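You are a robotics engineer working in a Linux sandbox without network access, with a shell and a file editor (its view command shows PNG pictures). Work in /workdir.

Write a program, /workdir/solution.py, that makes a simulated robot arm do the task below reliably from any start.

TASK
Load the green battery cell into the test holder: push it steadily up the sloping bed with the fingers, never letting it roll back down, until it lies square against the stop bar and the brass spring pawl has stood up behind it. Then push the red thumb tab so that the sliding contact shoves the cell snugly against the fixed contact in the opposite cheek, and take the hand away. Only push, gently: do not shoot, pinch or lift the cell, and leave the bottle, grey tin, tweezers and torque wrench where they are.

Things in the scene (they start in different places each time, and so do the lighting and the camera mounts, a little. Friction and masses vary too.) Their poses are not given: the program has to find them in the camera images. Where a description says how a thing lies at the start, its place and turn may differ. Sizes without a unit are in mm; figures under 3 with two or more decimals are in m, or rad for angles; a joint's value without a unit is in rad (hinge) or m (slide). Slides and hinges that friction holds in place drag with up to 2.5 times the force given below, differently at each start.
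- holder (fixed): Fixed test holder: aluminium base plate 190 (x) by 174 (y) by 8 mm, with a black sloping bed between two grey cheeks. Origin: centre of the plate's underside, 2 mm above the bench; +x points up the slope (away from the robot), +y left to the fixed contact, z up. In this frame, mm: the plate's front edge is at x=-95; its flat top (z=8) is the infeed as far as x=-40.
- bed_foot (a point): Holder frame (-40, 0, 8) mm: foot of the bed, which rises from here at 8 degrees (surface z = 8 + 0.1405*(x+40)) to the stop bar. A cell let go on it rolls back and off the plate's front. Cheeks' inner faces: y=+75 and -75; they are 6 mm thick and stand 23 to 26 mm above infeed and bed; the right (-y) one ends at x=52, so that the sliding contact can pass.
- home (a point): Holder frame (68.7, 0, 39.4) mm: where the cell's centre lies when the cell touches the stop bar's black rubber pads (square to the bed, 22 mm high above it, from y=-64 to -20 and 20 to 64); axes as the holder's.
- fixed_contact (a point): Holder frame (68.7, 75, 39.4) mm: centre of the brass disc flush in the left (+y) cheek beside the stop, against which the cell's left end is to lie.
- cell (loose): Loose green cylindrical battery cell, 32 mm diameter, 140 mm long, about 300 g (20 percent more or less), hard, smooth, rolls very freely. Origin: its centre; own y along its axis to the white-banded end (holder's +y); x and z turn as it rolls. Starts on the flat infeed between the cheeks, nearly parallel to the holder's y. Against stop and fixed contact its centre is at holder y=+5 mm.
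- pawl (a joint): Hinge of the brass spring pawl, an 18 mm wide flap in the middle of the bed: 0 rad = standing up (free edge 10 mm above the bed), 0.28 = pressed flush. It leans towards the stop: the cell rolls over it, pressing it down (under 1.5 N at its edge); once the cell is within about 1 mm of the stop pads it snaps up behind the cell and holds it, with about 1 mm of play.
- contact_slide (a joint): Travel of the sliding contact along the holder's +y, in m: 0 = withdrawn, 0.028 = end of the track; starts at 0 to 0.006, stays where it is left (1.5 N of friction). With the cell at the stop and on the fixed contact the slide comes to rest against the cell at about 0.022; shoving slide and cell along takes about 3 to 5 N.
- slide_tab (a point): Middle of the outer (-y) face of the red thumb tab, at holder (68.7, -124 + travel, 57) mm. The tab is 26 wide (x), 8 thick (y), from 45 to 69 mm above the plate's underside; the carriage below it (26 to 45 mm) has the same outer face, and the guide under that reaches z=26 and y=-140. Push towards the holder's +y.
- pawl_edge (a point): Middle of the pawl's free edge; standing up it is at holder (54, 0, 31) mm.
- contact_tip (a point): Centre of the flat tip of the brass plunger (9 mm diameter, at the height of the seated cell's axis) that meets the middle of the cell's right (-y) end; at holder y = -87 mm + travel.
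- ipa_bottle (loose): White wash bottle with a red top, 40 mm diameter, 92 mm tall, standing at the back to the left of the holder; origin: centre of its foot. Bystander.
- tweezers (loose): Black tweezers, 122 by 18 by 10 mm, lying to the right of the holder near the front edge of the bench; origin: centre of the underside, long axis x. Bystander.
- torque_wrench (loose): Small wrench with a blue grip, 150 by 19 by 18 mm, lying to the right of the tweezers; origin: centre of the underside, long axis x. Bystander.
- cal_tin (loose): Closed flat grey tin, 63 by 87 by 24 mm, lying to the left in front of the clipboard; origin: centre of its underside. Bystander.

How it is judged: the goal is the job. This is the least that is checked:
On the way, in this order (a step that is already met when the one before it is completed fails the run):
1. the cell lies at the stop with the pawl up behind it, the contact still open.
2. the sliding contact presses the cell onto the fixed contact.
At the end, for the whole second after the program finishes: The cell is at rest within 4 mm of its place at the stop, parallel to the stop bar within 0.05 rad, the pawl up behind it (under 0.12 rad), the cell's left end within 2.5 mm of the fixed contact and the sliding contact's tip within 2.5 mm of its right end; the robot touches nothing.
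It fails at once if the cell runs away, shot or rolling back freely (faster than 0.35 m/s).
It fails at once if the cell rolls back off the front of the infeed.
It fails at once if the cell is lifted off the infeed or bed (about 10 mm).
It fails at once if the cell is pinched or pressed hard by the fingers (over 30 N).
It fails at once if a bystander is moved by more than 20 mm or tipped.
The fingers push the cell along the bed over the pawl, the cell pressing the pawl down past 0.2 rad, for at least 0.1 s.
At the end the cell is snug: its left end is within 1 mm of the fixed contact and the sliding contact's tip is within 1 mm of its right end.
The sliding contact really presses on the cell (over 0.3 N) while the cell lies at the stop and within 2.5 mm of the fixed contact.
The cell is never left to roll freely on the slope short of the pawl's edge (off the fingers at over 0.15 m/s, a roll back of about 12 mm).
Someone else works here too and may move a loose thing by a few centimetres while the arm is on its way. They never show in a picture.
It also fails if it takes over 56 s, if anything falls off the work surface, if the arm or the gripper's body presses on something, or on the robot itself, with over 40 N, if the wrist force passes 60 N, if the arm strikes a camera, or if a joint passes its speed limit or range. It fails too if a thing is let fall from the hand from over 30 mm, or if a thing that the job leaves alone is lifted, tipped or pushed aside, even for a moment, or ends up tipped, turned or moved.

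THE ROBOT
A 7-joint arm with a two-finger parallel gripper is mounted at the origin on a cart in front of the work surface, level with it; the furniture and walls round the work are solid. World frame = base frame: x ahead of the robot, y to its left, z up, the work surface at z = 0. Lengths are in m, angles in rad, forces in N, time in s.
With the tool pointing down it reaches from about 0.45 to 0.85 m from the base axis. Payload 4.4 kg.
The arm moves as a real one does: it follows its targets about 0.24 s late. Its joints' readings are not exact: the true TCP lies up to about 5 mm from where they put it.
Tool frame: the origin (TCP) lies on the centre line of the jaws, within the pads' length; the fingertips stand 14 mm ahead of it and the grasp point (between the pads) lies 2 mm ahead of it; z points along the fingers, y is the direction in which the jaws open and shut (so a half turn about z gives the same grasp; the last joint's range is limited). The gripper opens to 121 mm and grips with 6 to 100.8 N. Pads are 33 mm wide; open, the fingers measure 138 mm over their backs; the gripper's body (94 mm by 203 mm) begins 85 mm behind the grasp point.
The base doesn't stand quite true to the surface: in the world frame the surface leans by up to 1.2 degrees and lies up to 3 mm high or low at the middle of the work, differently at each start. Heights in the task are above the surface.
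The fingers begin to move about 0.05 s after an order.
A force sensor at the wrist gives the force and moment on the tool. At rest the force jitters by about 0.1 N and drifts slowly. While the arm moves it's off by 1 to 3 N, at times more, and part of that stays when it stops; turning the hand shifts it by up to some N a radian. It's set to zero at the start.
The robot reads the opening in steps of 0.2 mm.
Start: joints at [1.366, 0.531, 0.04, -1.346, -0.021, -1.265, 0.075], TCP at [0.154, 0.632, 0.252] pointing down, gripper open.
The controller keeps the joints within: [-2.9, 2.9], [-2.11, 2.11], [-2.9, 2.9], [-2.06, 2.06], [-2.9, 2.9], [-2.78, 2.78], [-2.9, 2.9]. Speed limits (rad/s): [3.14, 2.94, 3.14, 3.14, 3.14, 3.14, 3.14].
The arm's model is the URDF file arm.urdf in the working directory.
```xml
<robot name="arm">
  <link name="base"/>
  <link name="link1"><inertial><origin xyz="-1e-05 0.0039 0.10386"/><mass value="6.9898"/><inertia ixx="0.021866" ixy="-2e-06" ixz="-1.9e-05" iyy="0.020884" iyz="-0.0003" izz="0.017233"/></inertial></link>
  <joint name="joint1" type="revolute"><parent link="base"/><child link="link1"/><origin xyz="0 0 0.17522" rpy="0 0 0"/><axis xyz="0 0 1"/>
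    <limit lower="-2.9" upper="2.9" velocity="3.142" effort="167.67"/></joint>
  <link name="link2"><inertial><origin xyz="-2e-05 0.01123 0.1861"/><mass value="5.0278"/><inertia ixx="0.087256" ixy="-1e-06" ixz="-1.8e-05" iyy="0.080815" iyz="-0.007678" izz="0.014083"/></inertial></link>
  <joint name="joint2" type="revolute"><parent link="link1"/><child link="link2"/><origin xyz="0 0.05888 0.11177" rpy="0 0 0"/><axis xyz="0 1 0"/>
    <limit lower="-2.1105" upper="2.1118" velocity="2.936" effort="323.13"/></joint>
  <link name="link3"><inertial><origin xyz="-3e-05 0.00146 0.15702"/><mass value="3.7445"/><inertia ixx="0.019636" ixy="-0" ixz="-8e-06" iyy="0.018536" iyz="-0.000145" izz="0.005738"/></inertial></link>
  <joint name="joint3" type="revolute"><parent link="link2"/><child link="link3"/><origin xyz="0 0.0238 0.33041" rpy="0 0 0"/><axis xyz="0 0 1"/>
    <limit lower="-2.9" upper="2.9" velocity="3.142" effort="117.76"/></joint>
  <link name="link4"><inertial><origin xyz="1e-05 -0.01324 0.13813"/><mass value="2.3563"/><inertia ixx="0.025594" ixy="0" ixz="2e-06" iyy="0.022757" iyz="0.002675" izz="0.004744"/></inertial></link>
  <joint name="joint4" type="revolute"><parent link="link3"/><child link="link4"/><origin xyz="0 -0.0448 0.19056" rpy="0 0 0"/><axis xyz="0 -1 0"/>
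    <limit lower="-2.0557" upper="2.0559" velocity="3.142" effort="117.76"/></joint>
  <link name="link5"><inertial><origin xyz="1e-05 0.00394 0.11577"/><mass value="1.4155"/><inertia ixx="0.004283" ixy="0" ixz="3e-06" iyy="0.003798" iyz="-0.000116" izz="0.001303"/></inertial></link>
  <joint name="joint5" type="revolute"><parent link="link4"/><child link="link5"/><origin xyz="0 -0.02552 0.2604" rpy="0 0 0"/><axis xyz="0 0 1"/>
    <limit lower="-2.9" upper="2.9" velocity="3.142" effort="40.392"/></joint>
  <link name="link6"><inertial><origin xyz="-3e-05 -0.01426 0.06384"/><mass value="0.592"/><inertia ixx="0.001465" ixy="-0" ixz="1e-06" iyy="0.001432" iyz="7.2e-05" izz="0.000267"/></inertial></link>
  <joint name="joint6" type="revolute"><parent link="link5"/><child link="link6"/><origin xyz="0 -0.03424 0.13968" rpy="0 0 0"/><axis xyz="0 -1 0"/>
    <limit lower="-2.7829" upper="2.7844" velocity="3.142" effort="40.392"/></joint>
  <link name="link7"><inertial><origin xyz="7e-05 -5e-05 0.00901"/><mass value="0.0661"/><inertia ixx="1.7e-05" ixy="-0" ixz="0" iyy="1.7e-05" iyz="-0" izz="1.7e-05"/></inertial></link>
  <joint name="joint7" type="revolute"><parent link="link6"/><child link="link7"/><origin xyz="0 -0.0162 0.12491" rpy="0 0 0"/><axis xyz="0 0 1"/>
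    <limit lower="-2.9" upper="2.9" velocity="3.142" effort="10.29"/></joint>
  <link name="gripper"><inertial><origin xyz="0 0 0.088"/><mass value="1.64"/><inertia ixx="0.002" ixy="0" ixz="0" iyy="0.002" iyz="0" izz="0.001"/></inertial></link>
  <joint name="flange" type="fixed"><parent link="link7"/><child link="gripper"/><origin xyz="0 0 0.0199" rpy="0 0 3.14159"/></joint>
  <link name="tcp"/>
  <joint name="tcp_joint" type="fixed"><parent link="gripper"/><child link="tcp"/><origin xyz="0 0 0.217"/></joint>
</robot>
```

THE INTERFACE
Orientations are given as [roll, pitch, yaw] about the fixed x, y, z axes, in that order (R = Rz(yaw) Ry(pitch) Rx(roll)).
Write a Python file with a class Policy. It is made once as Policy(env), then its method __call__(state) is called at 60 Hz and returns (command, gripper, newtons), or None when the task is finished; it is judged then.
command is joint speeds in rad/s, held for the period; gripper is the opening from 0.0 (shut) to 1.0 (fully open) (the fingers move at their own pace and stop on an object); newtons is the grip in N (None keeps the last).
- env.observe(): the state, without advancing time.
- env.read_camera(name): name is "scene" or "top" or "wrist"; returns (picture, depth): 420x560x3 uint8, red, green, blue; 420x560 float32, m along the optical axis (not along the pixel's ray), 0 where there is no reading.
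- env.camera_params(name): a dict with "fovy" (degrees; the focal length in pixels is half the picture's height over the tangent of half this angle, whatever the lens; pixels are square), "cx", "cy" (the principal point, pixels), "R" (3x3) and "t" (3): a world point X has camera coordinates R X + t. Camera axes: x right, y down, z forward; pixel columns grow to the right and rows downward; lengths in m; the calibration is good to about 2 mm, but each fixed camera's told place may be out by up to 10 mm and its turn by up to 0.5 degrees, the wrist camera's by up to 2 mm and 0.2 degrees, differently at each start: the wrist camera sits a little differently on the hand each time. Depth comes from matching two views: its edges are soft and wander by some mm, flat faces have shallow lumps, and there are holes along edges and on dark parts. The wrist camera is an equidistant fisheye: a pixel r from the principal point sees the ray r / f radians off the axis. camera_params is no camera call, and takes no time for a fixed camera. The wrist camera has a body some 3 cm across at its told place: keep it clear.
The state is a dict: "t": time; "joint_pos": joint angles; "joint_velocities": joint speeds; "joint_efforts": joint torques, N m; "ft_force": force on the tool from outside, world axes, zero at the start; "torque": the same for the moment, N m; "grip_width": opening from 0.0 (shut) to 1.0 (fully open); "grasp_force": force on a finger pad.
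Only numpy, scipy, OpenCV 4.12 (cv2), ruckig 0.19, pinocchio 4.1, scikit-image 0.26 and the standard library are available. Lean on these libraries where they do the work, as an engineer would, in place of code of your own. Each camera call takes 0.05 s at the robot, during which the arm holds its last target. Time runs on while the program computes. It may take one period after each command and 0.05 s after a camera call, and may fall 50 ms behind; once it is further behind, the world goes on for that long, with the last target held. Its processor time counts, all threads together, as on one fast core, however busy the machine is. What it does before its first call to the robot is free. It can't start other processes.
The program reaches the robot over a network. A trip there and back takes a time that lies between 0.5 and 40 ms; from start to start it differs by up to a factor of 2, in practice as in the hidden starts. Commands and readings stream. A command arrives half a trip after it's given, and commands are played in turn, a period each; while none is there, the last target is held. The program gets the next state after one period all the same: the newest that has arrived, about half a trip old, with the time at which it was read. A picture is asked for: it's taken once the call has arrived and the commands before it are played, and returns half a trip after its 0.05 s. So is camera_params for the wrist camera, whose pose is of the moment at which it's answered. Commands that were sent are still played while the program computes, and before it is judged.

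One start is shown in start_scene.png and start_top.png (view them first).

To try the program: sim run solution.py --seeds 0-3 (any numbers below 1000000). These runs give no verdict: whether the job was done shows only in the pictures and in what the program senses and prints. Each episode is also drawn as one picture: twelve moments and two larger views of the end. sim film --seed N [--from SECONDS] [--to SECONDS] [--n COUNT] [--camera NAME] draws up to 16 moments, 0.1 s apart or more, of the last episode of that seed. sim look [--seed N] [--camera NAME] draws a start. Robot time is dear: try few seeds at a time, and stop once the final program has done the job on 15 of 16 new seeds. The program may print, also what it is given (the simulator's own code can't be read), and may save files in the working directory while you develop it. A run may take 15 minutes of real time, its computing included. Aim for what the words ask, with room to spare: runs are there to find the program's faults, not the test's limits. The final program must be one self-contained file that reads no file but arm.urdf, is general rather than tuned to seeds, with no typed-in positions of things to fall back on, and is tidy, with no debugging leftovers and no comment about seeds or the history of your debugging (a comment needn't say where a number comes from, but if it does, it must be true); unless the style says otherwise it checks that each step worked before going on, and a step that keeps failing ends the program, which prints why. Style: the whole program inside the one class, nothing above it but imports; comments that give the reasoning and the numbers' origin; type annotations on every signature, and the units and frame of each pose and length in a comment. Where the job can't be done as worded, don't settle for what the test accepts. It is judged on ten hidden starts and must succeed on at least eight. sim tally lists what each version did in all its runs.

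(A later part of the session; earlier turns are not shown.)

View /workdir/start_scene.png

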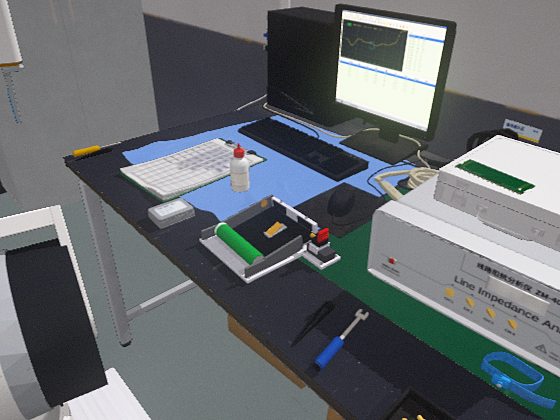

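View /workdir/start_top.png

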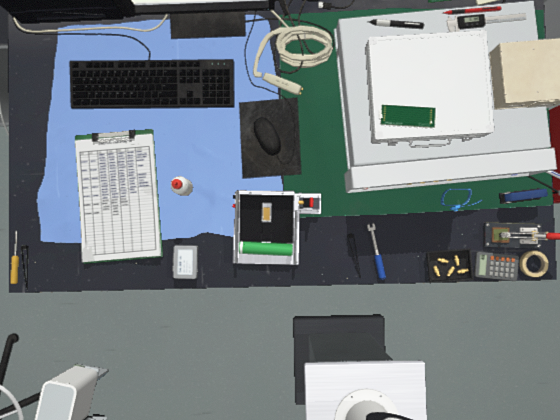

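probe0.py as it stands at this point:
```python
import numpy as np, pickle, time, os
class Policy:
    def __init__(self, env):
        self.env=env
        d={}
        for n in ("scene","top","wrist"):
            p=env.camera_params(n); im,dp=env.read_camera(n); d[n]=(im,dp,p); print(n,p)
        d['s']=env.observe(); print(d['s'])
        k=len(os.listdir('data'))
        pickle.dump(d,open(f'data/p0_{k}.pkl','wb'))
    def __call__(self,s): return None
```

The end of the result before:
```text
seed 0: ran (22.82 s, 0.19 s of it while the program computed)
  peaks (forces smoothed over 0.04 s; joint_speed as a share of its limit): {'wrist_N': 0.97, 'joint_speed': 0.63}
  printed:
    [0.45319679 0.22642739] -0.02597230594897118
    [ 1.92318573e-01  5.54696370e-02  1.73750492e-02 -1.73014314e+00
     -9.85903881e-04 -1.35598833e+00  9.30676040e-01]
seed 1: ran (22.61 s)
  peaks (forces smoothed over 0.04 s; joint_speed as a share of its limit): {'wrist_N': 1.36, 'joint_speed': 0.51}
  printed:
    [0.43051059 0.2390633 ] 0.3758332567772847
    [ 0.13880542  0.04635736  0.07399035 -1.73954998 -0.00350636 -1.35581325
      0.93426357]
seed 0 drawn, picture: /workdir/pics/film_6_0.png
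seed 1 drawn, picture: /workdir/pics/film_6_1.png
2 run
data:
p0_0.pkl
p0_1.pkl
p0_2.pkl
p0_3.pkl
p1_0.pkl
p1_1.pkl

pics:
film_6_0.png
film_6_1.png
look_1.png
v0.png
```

```bash
cd /workdir; cat > v1.py <<'E'
import pickle,numpy as np,cv2
S,L=pickle.load(open('data/p1_0.pkl','rb'))
w=[s['wrist'][0][...,::-1] for s in S if 'wrist' in s]
cv2.imwrite('pics/v1.png',np.vstack([np.hstack(w[:3]),np.hstack([w[3],w[4],w[5]])]))
sc=[s['scene'][0][...,::-1] for s in S if 'scene' in s]
cv2.imwrite('pics/v2.png',np.vstack([np.hstack(sc[1:4]),np.hstack(sc[4:7])]))
for s in S: print(np.round(s['s']['joint_pos']-s['q'],4),np.round(s['s']['ft_force'],2))
E
python3 v1.py
```

View /workdir/pics/v1.png

View /workdir/pics/v2.png

```text
[ 0.  0. -0. -0. -0.  0. -0.] [ 0.16  0.02 -0.01]
[ 0.0001 -0.0007 -0.0001  0.0007 -0.0001  0.     -0.    ] [ 0.73 -1.1  -0.45]
[ 0.     -0.0007 -0.0001  0.0007 -0.0001  0.     -0.    ] [ 1.29 -1.16 -0.4 ]
[-0.0001 -0.0007 -0.0001  0.0446 -0.0001 -0.     -0.    ] [ 1.2  -1.26  0.29]
[-2.000e-04 -7.000e-04  0.000e+00  2.916e-01 -1.000e-04 -0.000e+00
 -0.000e+00] [ 1.05 -1.73  0.56]
[ 0.000e+00 -7.000e-04 -1.000e-04  2.918e-01 -1.000e-04  0.000e+00
 -0.000e+00] [-0.64  0.32  0.42]
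[ 0.000e+00 -7.000e-04 -1.000e-04  2.915e-01 -1.000e-04  0.000e+00
  0.000e+00] [ 0.25 -0.35 -0.19]
[ 1.000e-04 -7.000e-04 -1.000e-04  2.918e-01 -2.000e-04  0.000e+00
 -0.000e+00] [ 1.22 -2.22  0.26]
```

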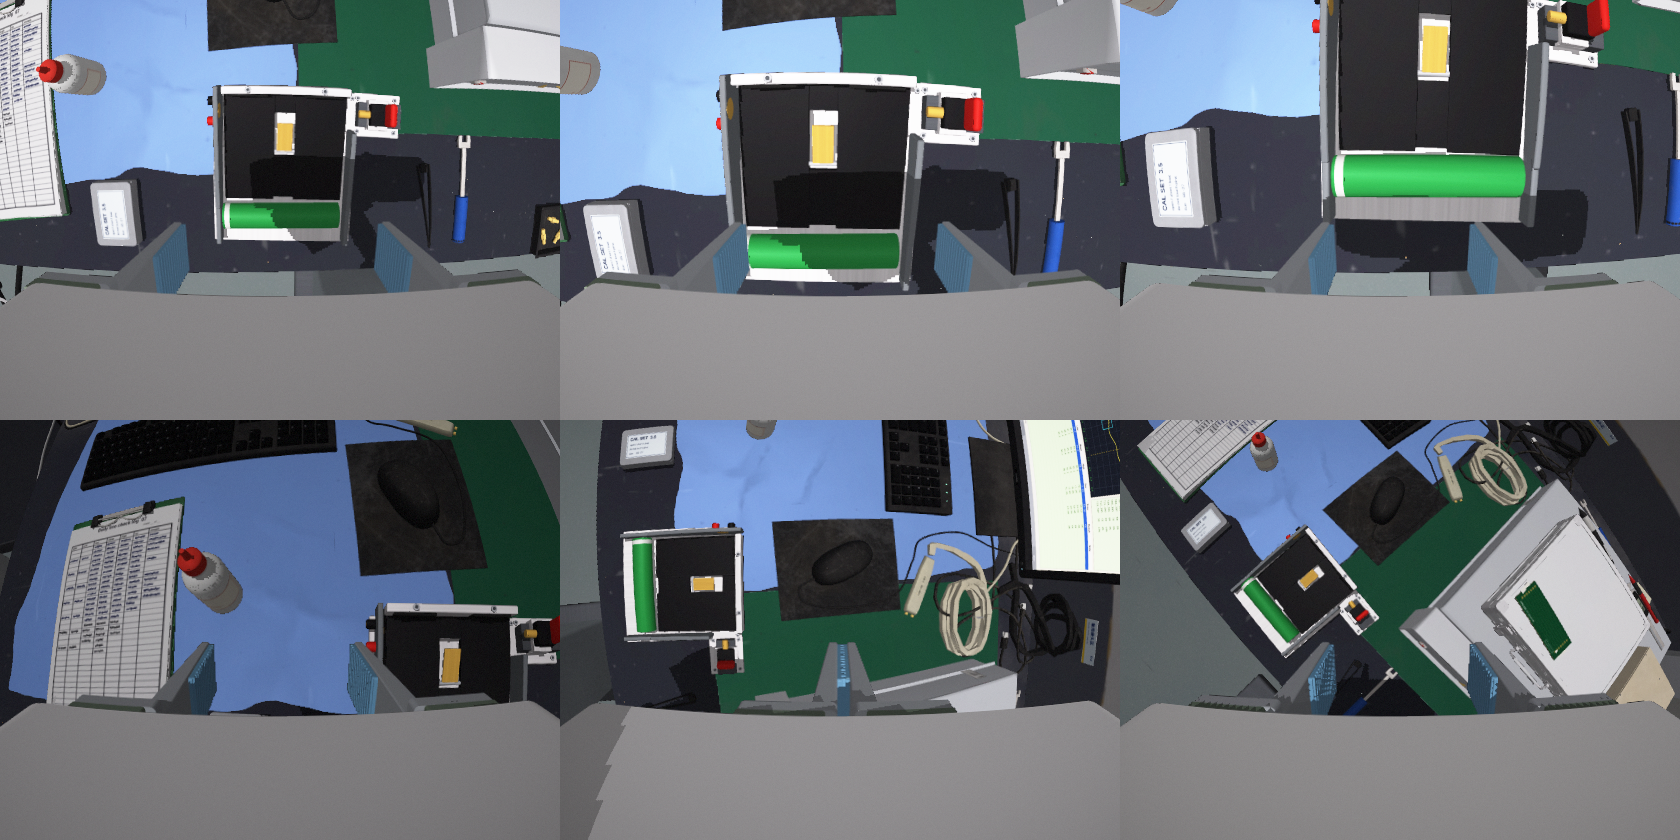

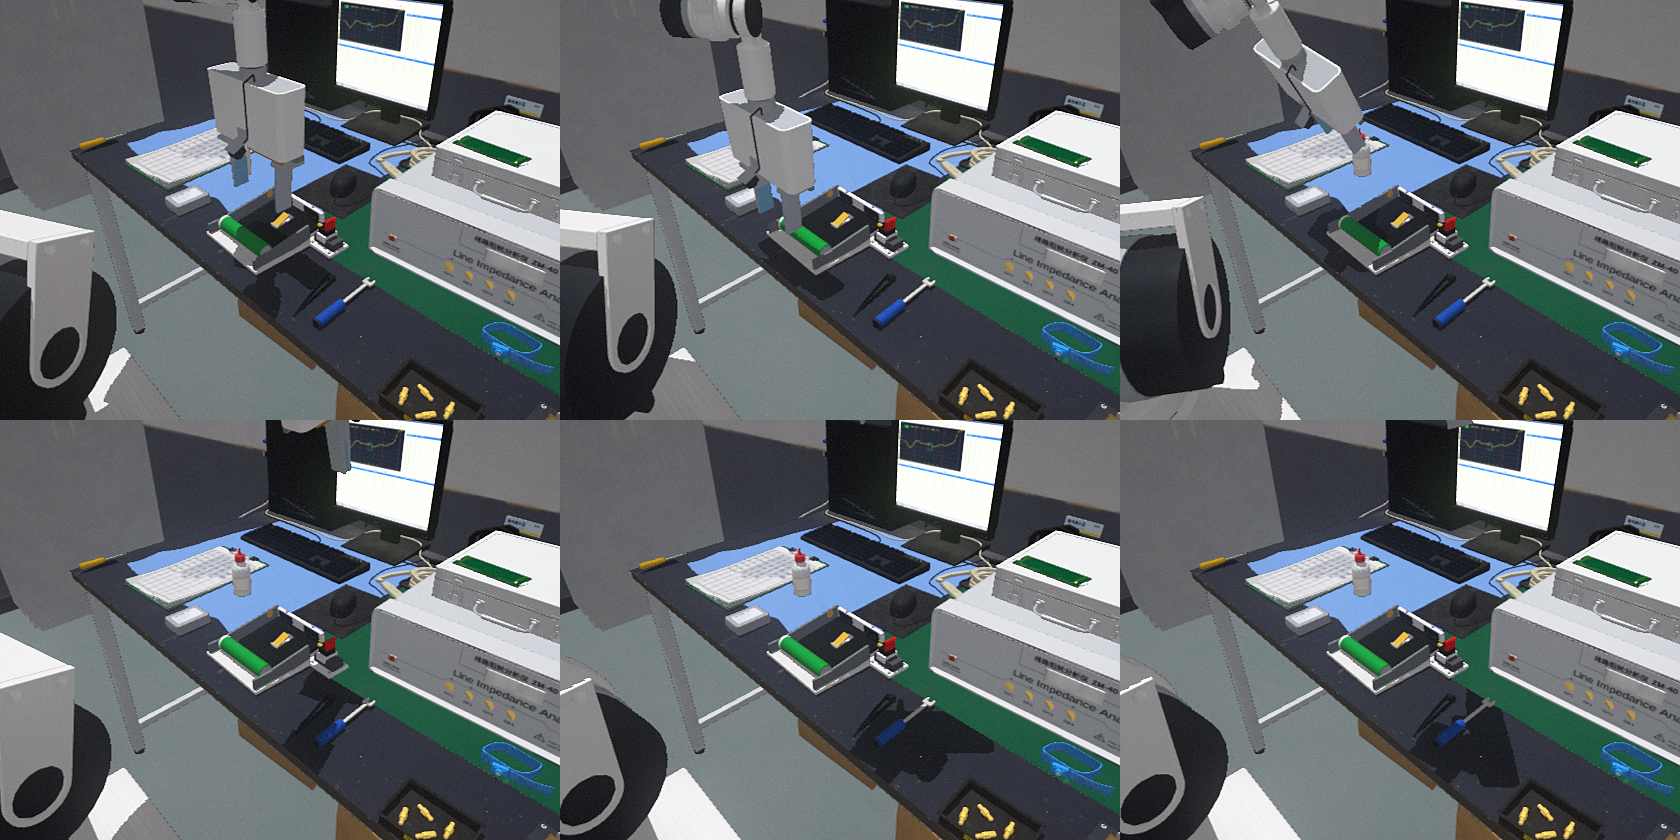

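```bash
cd /workdir; cat > v2.py <<'E'
import pickle,numpy as np,cv2,pinocchio as pin
m=pin.buildModelFromUrdf('arm.urdf');da=m.createData();F=m.getFrameId('tcp')
def cloud(im,dp,p):
    f=210/np.tan(np.radians(p['fovy'])/2);v,u=np.mgrid[:420,:560]
    x=(u-p['cx'])/f;y=(v-p['cy'])/f;r=np.hypot(x,y);k=np.tan(r)/np.maximum(r,1e-9)
    return (np.stack([x*k*dp,y*k*dp,dp],-1)-p['t'])@p['R']
rows=[]
for k in (0,1):
    S,L=pickle.load(open(f'data/p1_{k}.pkl','rb'))
    r=[]
    for i in (1,2,3):
        im,dp,p=S[i]['wrist'];W=cloud(im,dp,p);z=np.where(dp>0,W[...,2],-1)
        zc=cv2.applyColorMap(np.clip((z+0.01)/0.085*255,0,255).astype(np.uint8),cv2.COLORMAP_TURBO);zc[dp==0]=0
        r.append(zc[:320])
    rows.append(np.hstack(r))
    pin.framesForwardKinematics(m,da,S[2]['s']['joint_pos']);T=da.oMf[F]
    im,dp,p=S[2]['wrist'];W=(cloud(im,dp,p)-T.translation)@T.rotation
    s=(dp>0)&(W[...,2]<.03)&(W[...,2]>-.08);print(s.sum(),dp[dp>0].min())
    for z in np.arange(-.08,.025,.01):
        t=s&(abs(W[...,2]-z)<.005)&(W[...,1]>0)
        if t.sum()>3: print(round(z,3),np.round(np.percentile(W[t][:,:2],[3,97],axis=0).T*1000,1).tolist())
cv2.imwrite('pics/v1.png',np.vstack(rows))
S,L=pickle.load(open(f'data/p1_0.pkl','rb'))
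a=cv2.resize(S[2]['wrist'][0][50:300,130:450,::-1],None,fx=3,fy=3,interpolation=cv2.INTER_CUBIC)
b=cv2.resize(S[2]['scene'][0][130:280,200:350,::-1],None,fx=5,fy=5,interpolation=cv2.INTER_CUBIC)
cv2.imwrite('pics/v2.png',np.hstack([a,b]))
from scipy.optimize import minimize
for r in (.38,.40,.42,.44,.46,.5):
  for pitch in (0,-.14):
    a=.5;T=pin.SE3(pin.rpy.rpyToMatrix(0,pitch,0.2)@np.diag([1,-1,-1.]),np.array([r*np.cos(a),r*np.sin(a),.03]))
    def e(q):
        pin.framesForwardKinematics(m,da,q);return pin.log6(da.oMf[F].inverse()*T).vector
    lim=np.array([2.9,2.11,2.9,2.06,2.9,2.78,2.9])-.05
    o=minimize(lambda q:q[2]**2+q[4]**2,[.8,.3,-.3,-1.9,0,-1,.4],constraints={'type':'eq','fun':e},bounds=list(zip(-lim,lim)),method='SLSQP')
    print(r,pitch,o.success,np.round(o.x,2))
E
python3 v2.py
```

View /workdir/pics/v1.png

View /workdir/pics/v2.png

```text
10303 0.05000048
-0.08 [[12.7, 20.5], [11.7, 105.6]]
-0.07 [[9.2, 17.1], [61.6, 96.9]]
-0.06 [[3.9, 16.5], [63.6, 79.7]]
-0.05 [[-1.4, 16.7], [62.7, 77.4]]
-0.04 [[-5.3, 16.3], [61.0, 71.1]]
-0.03 [[-10.3, 156.6], [61.0, 168.9]]
-0.02 [[-10.3, 164.4], [60.9, 171.4]]
-0.01 [[-11.6, 166.2], [60.9, 168.0]]
-0.0 [[-11.5, 169.3], [61.1, 168.1]]
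0.01 [[-11.5, 172.1], [61.4, 168.4]]
0.02 [[-10.0, 173.9], [64.3, 173.8]]
6743 0.05000027
-0.08 [[13.6, 20.7], [43.9, 104.1]]
-0.07 [[9.5, 17.1], [58.0, 93.3]]
-0.06 [[4.3, 16.5], [58.9, 91.7]]
-0.05 [[-0.2, 16.6], [62.1, 79.7]]
-0.04 [[-3.5, 16.6], [59.6, 72.0]]
-0.03 [[-8.8, 16.6], [59.3, 69.1]]
-0.02 [[-13.5, 16.3], [59.3, 73.3]]
-0.01 [[-14.1, 16.2], [59.3, 69.8]]
-0.0 [[-16.4, 16.1], [59.1, 67.0]]
0.01 [[-17.2, 15.9], [59.2, 83.9]]
0.02 [[-40.7, 12.7], [28.3, 81.7]]
0.38 0 False [ 1.26  1.32 -1.49 -2.01  1.4  -1.37 -0.95]
0.38 -0.14 False [ 1.33  1.2  -1.54 -2.01  1.35 -1.25 -0.88]
0.4 0 True [ 1.22  0.99 -1.09 -2.01  1.15 -0.94 -0.7 ]
0.4 -0.14 False [ 1.31  1.23 -1.52 -2.01  1.39 -1.25 -0.89]
0.42 0 True [ 1.08  0.76 -0.74 -2.01  0.81 -0.7  -0.39]
0.42 -0.14 False [ 1.3   1.27 -1.48 -2.01  1.45 -1.25 -0.92]
0.44 0 True [ 0.94  0.66 -0.52 -2.01  0.56 -0.61 -0.15]
0.44 -0.14 False [ 1.28  1.33 -1.45 -2.01  1.52 -1.27 -0.93]
0.46 0 True [ 0.81  0.61 -0.32 -2.01  0.34 -0.57  0.06]
0.46 -0.14 True [ 1.14  0.8  -0.82 -2.01  0.99 -0.61 -0.51]
0.5 0 True [ 0.58  0.57  0.   -2.   -0.   -0.58  0.38]
0.5 -0.14 True [ 0.9   0.63 -0.4  -2.01  0.43 -0.44  0.  ]
```

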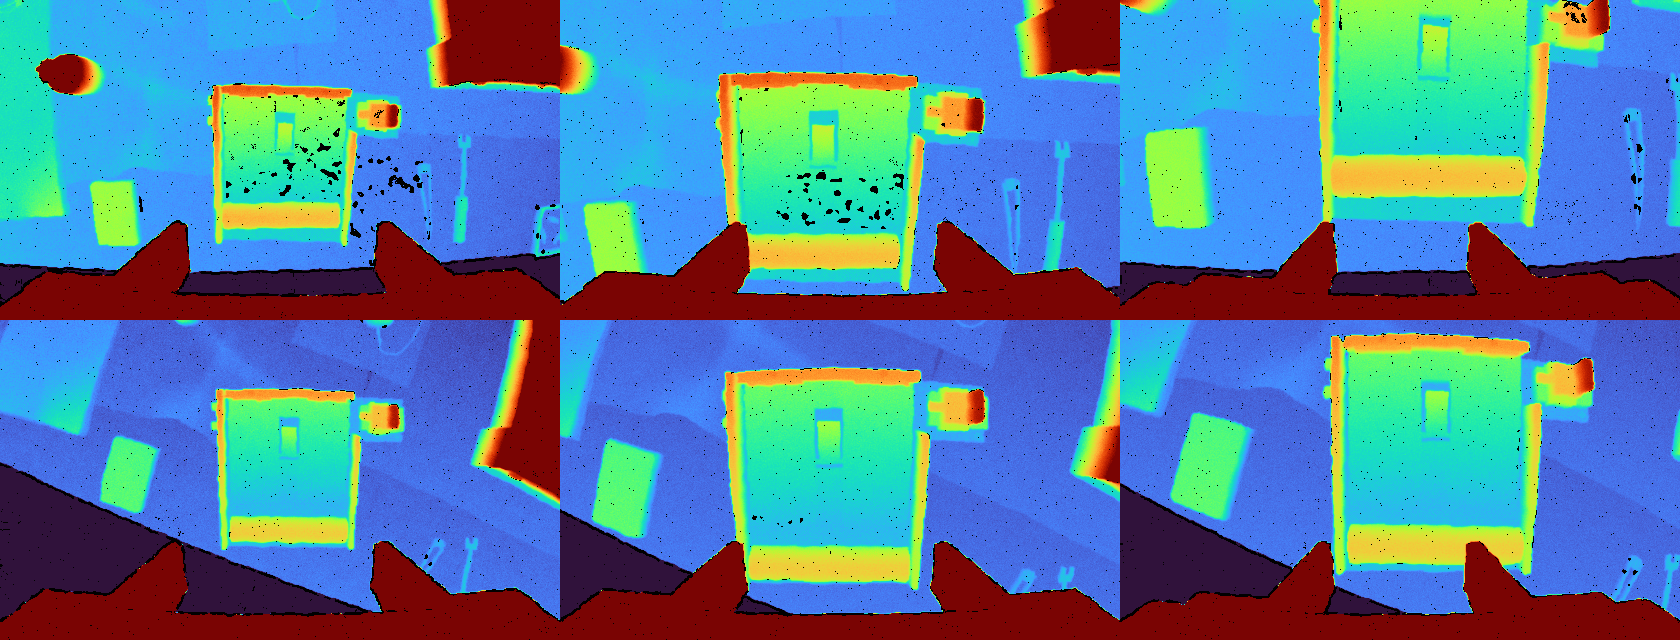

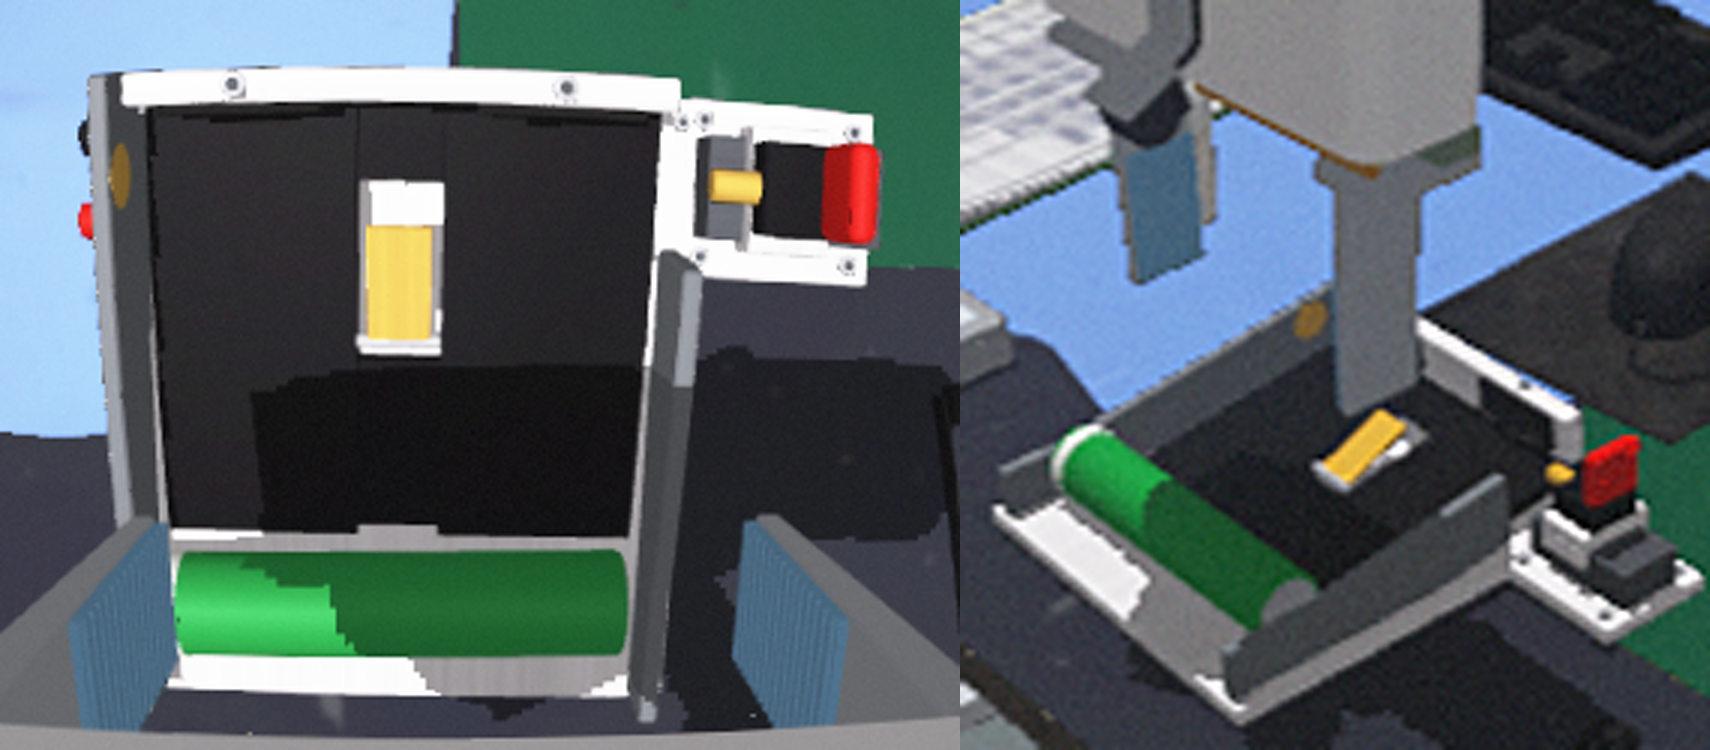

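```bash
cd /workdir; cat > v3.py <<'E'
import pickle,numpy as np,cv2,pinocchio as pin,time
from scipy.optimize import least_squares
def cloud(im,dp,p,fish):
    f=210/np.tan(np.radians(p['fovy'])/2);v,u=np.mgrid[:420,:560]
    x=(u-p['cx'])/f;y=(v-p['cy'])/f;r=np.hypot(x,y);k=np.tan(r)/np.maximum(r,1e-9) if fish else 1
    return (np.stack([x*k*dp,y*k*dp,dp],-1)-p['t'])@p['R']
def big(g):
    n,lab,st,_=cv2.connectedComponentsWithStats(g.astype(np.uint8));return lab==1+np.argmax(st[1:,4])
def guess(im,dp,W):
    h=cv2.cvtColor(im,cv2.COLOR_RGB2HSV);z=W[...,2]
    g=big((abs(h[...,0].astype(int)-66)<10)&(h[...,1]>110)&(z>.022)&(z<.06)&(dp>0))
    P=W[g][:,:2];c=P.mean(0);ax=np.linalg.svd(P-c,full_matrices=False)[2][0];ax*=np.sign(ax[1])
    R=pin.rpy.rpyToMatrix(0,0,np.arctan2(-ax[0],ax[1]));L=(W-np.r_[c,0])@R
    r=big(((h[...,0]<8)|(h[...,0]>172))&(h[...,1]>130)&(dp>0)&(z>.04)&(z<.09)&(abs(L[...,0]-.135)<.06)&(abs(L[...,1]+.115)<.04))
    t=np.median(L[r],0)
    return pin.SE3(R,np.r_[c,.002]+R@[t[0]-.0687,0,0]),g,r
s8,c8=np.sin(np.radians(8)),np.cos(np.radians(8))
def sdf(P):
    x,y,z=(P*1000).T
    up=(z-8)*c8-(x+40)*s8; al=(x+40)*c8+(z-8)*s8
    floor=np.minimum(z-8,up)
    cheek=np.maximum(abs(abs(y)-78)-3,floor-24)
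    bar=np.maximum(abs(al-137)-6,up-25)
    return np.minimum(np.minimum(floor,cheek),bar)
def fit(W,H):
    for sc in (4,1.5,1):
        L=(W-H.translation)@H.rotation
        L=L[(abs(L[:,0]-.005)<.095)&(abs(L[:,1])<.086)&(L[:,2]<.065)&(L[:,2]>.003)&~((L[:,0]>.048)&(L[:,1]<-.07))&~((abs(L[:,1])<.014)&(L[:,0]>.01)&(L[:,0]<.07))]
        L=L[::max(1,len(L)//5000)]
        def res(v):
            D=pin.exp6(v/1000*[1,1,1,10,10,10]);return sdf((L-D.translation)@D.rotation)
        o=least_squares(res,np.zeros(6),loss='cauchy',f_scale=sc,max_nfev=15);H=H*pin.exp6(o.x/1000*[1,1,1,10,10,10])
    return H,np.mean(abs(o.fun)<1.5)
if __name__=='__main__':
  ims=[]
  for k in (0,1):
    S,_=pickle.load(open(f'data/p1_{k}.pkl','rb'))
    for i,n in ((0,'top'),(1,'wrist'),(2,'wrist'),(3,'wrist'),(5,'wrist')):
        im,dp,p=S[i][n];W=cloud(im,dp,p,n=='wrist')
        try:H,g,r=guess(im,dp,W)
        except Exception as e: print(e);continue
        t=time.time();H2,q=fit(W[(dp>0)&~g],H)
        L=(W-H2.translation)@H2.rotation*1000
        print(k,i,n,np.round(H.translation*1000,1),np.round(H2.translation*1000,1),np.round(np.degrees(pin.rpy.matrixToRpy(H2.rotation)),2),round(q,2),'tab',np.round(np.median(L[r],0),1),round(time.time()-t,2))
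        if i==2:
            L=L[dp>0];C=im[dp>0][:,::-1]
            def plot(sel,a,b,o):
                I=np.full((360,1500,3),90,np.uint8)
                for j in range(-150,150,10): I[:,int((j+150)*5)]=110
                for j in range(0,72,10): I[359-j*5]=110
                u=((L[sel,a]+150)*5).astype(int);v=(359-L[sel,b]*5).astype(int);ok=(u>=0)&(u<1500)&(v>=0)&(v<360);I[v[ok],u[ok]]=o if o else C[sel][ok];return I
            if k==0:
                I=np.maximum(plot((abs(L[:,1])<60),0,2,(255,255,255)),plot((abs(abs(L[:,1])-78)<2),0,2,(0,0,255)))
                ims+=[I,plot(abs(L[:,0]-68.7)<3,1,2,(255,255,255)),plot(abs(L[:,0]+20)<10,1,2,(255,255,255)),plot(abs(L[:,1]+120)<4,0,2,(255,255,255))]
  cv2.imwrite('pics/v1.png',np.vstack(ims))
E
python3 v3.py
```

View /workdir/pics/v1.png

```text
0 0 top [505.5 223.9   2. ] [501.2 226.2   8.3] [ 1.33  0.76 -2.66] 0.37 tab [  75.7 -114.9   62.1] 0.44
0 1 wrist [500.4 219.4   2. ] [498.8 220.7   6.6] [ 0.69  0.35 -2.77] 0.8 tab [  72.2 -113.1   65. ] 0.16
0 2 wrist [499.9 219.3   2. ] [500.1 220.8   6.5] [ 0.75  0.32 -2.88] 0.87 tab [  71.  -112.4   65.4] 0.2
0 3 wrist [497.6 221.3   2. ] [503.2 220.9   6.5] [ 0.74  0.13 -2.72] 0.87 tab [  66.  -112.2   62.1] 0.16
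0 5 wrist [500.4 219.2   2. ] [498.4 220.1   7.6] [ 0.46  0.64 -2.71] 0.76 tab [  72.3 -113.7   62.2] 0.46
1 0 top [494.6 264.5   2. ] [485.9 268.   -0.6] [ 0.73  2.34 21.39] 0.38 tab [  72.7 -113.5   63.1] 0.22
1 1 wrist [500.9 248.8   2. ] [494.8 252.8   2.1] [ 0.24  1.24 21.34] 0.82 tab [  70.3 -111.7   66.6] 0.28
1 2 wrist [500.6 249.5   2. ] [495.6 253.7   2.5] [ 0.29  1.2  21.51] 0.86 tab [  69.4 -111.7   65.8] 0.18
1 3 wrist [496.3 254.1   2. ] [495.8 253.7   2.4] [ 0.25  1.2  21.32] 0.86 tab [  69.3 -111.1   62.7] 0.14
1 5 wrist [500.5 247.8   2. ] [493.2 250.5   1.7] [ 0.08  1.45 21.6 ] 0.73 tab [  71.4 -112.8   63.4] 0.26
```

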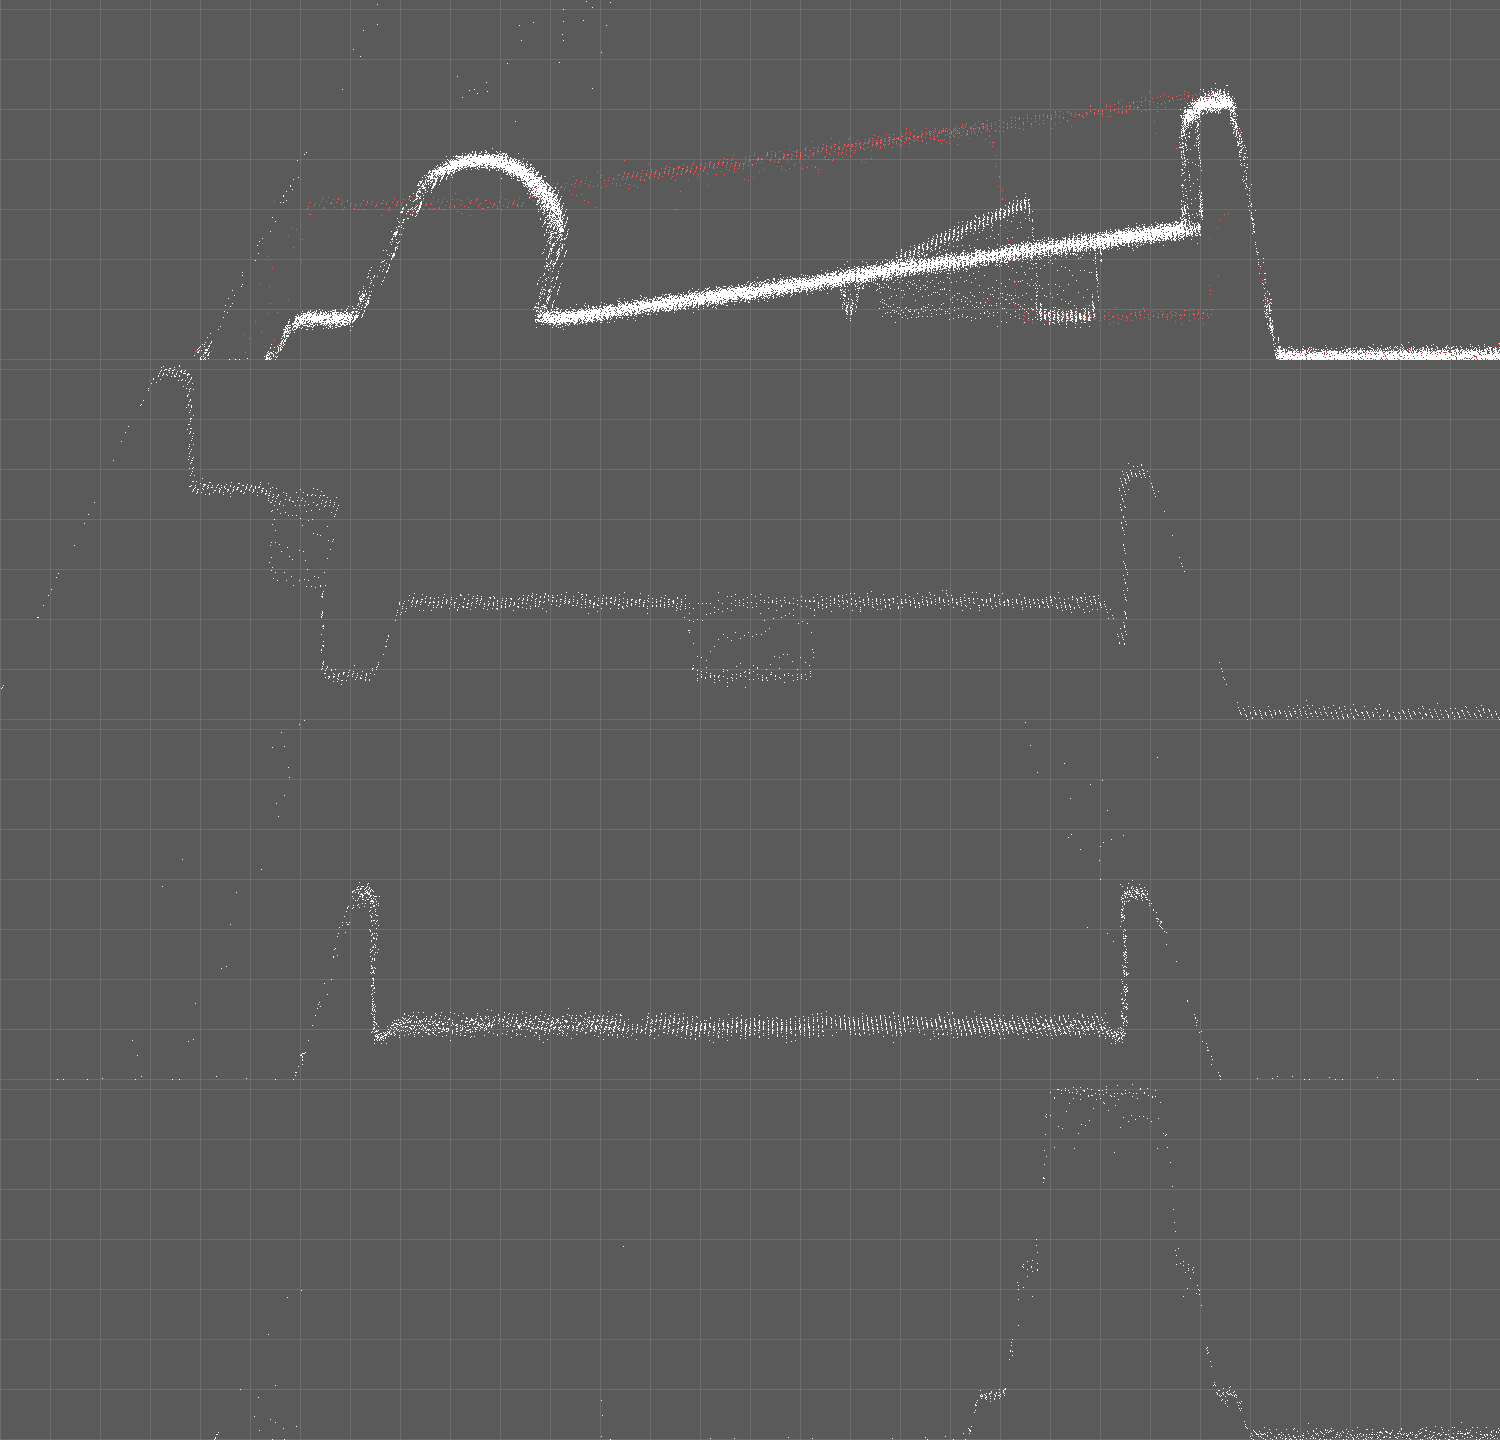

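```bash
cd /workdir; cat > probe0.py <<'E'
import numpy as np, pickle, time, os
class Policy:
    def __init__(self, env):
        d={}
        for n in ("top",):
            p=env.camera_params(n); im,dp=env.read_camera(n); d[n]=(im,dp,p)
        k=int(abs(p['t'][0])*1e7)
        pickle.dump(d,open(f'data/top_{k}.pkl','wb'))
    def __call__(self,s): return None
E
sim run probe0.py --seeds 4-15 | grep -c ran
cat > v4.py <<'E'
from v3 import *
import glob
ims=[]
for fn in sorted(glob.glob('data/p0_*')+glob.glob('data/top_*')):
    im,dp,p=pickle.load(open(fn,'rb'))['top'];W=cloud(im,dp,p,0)
    H,g,r=guess(im,dp,W);H2,q=fit(W[(dp>0)&~g],H)
    L=(W-H2.translation)@H2.rotation*1000
    c=np.median(L[g],0)
    print(np.round(H2.translation*1000),np.round(np.degrees(pin.rpy.matrixToRpy(H2.rotation)),1),'cellyaw',np.round(np.degrees(pin.rpy.matrixToRpy(H2.rotation.T@H.rotation))[2],1),'cell',np.round(c),'r',round(np.hypot(*np.median(W[g],0)[:2]),3),g.sum(),r.sum(),'tab',np.round(np.median(L[r],0)))
    I=np.zeros((300,350,3),np.uint8);L=L[dp>0];L=L[np.argsort(L[:,2])]
    u=((300-L[:,1])/2).astype(int);v=((400-L[:,0])/2).astype(int);ok=(u>=0)&(u<350)&(v>=0)&(v<300)
    I[v[ok],u[ok]]=cv2.applyColorMap(np.clip(L[ok,2],0,255).astype(np.uint8)[:,None],cv2.COLORMAP_TURBO)[:,0]
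    I=cv2.dilate(I,np.ones((2,2)))
    def rect(x0,x1,y0,y1,c): cv2.rectangle(I,(int((300-y0)/2),int((400-x0)/2)),(int((300-y1)/2),int((400-x1)/2)),c,1)
    rect(68.7-101,68.7+101,-148-47,-148+47,(255,255,255));rect(68.7-47,68.7+47,-140-101,-140+101,(255,0,255))
    ims.append(I)
cv2.imwrite('pics/v1.png',np.vstack([np.hstack(ims[i:i+4]) for i in range(0,16,4)]))
W=W[dp>0]
for x in np.arange(.54,.8,.02): print(round(x,2),[int(1000*np.max(W[(abs(W[:,0]-x)<.01)&(abs(W[:,1]-y)<.01),2],initial=0)) for y in np.arange(.12,-.1,-.02)])
E
python3 v4.py
```

View /workdir/pics/v1.png

```text
12
[508. 241.   7.] [-0.2 -0.3 12.6] cellyaw -2.1 cell [-67.  -4.  37.] r 0.496 501 31 tab [  72. -114.   61.]
[486. 268.  -0.] [ 0.6  1.3 22.4] cellyaw -1.4 cell [-63.  -4.  37.] r 0.493 516 37 tab [  72. -114.   59.]
[541. 291.   8.] [ 1.2  0.3 -0.9] cellyaw -2.2 cell [-56.  -6.  36.] r 0.563 501 32 tab [  76. -116.   56.]
[501. 225.   8.] [ 0.7  1.2 -2. ] cellyaw 1.0 cell [-48.  -3.  37.] r 0.505 513 41 tab [  74. -116.   62.]
[485. 258.   5.] [-0.7  1.2  7. ] cellyaw -0.9 cell [-46.  -4.  37.] r 0.506 513 30 tab [  74. -116.   58.]
[513. 311.   6.] [ 0.7 -0.2  3.7] cellyaw 1.1 cell [-62.  -2.  36.] r 0.545 520 36 tab [  72. -121.   62.]
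[526. 287.   1.] [ 0.2 -0.2  1.7] cellyaw -2.5 cell [-62.  -5.  37.] r 0.542 494 27 tab [  72. -118.   66.]
[469. 257.  -4.] [ 0.5  0.7 -2. ] cellyaw -1.9 cell [-66.  -2.  36.] r 0.479 507 36 tab [  75. -117.   62.]
[494. 313.   5.] [1.4 1.6 1. ] cellyaw 1.7 cell [-55.  -5.  36.] r 0.536 494 33 tab [  76. -116.   60.]
[499. 314.   3.] [-0.   1.2 17.3] cellyaw -1.7 cell [-49.  -3.  37.] r 0.543 530 31 tab [  73. -120.   59.]
[544. 246.  -4.] [0.6 1.4 4.7] cellyaw -3.3 cell [-71.  -6.  36.] r 0.529 486 31 tab [  71. -116.   61.]
[496. 292.   2.] [ 0.   0.6 -0.8] cellyaw -2.3 cell [-65.  -5.  36.] r 0.519 505 35 tab [  62. -118.   54.]
[494. 333.   2.] [ 1.1 -0.2 -1.3] cellyaw -1.1 cell [-66.  -5.  36.] r 0.54 519 36 tab [  64. -116.   54.]
[531. 307.  -3.] [ 0.   1.3 17.2] cellyaw 2.6 cell [-53.  -1.  36.] r 0.564 493 29 tab [  73. -114.   60.]
[550. 241.   1.] [-0.3  0.3 19.9] cellyaw 1.1 cell [-56.  -2.  37.] r 0.545 521 37 tab [  74. -114.   61.]
[535. 261.   6.] [0.2 0.7 3.2] cellyaw -2.0 cell [-66.  -4.  38.] r 0.533 515 33 tab [  75. -115.   62.]
0.54 [11, 9, 9, 11, 10, 12, 20, 14, 10, 8, 8]
0.56 [10, 10, 12, 15, 12, 11, 11, 10, 11, 8, 7]
0.58 [11, 11, 11, 12, 12, 9, 10, 12, 13, 12, 10]
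0.6 [26, 11, 15, 12, 9, 12, 10, 11, 12, 10, 11]
0.62 [32, 15, 12, 11, 165, 163, 164, 161, 163, 163, 161]
0.64 [23, 10, 12, 11, 162, 164, 161, 163, 160, 166, 162]
0.66 [9, 11, 13, 16, 163, 159, 159, 163, 159, 164, 162]
0.68 [11, 10, 14, 12, 161, 162, 163, 161, 160, 161, 157]
0.7 [12, 12, 15, 12, 159, 162, 161, 161, 160, 161, 162]
0.72 [10, 11, 12, 13, 158, 162, 221, 221, 226, 222, 219]
0.74 [10, 11, 14, 10, 163, 161, 220, 224, 222, 222, 221]
0.76 [15, 12, 10, 10, 160, 160, 222, 227, 225, 224, 222]
0.78 [11, 13, 11, 7, 158, 157, 221, 226, 225, 224, 225]
```

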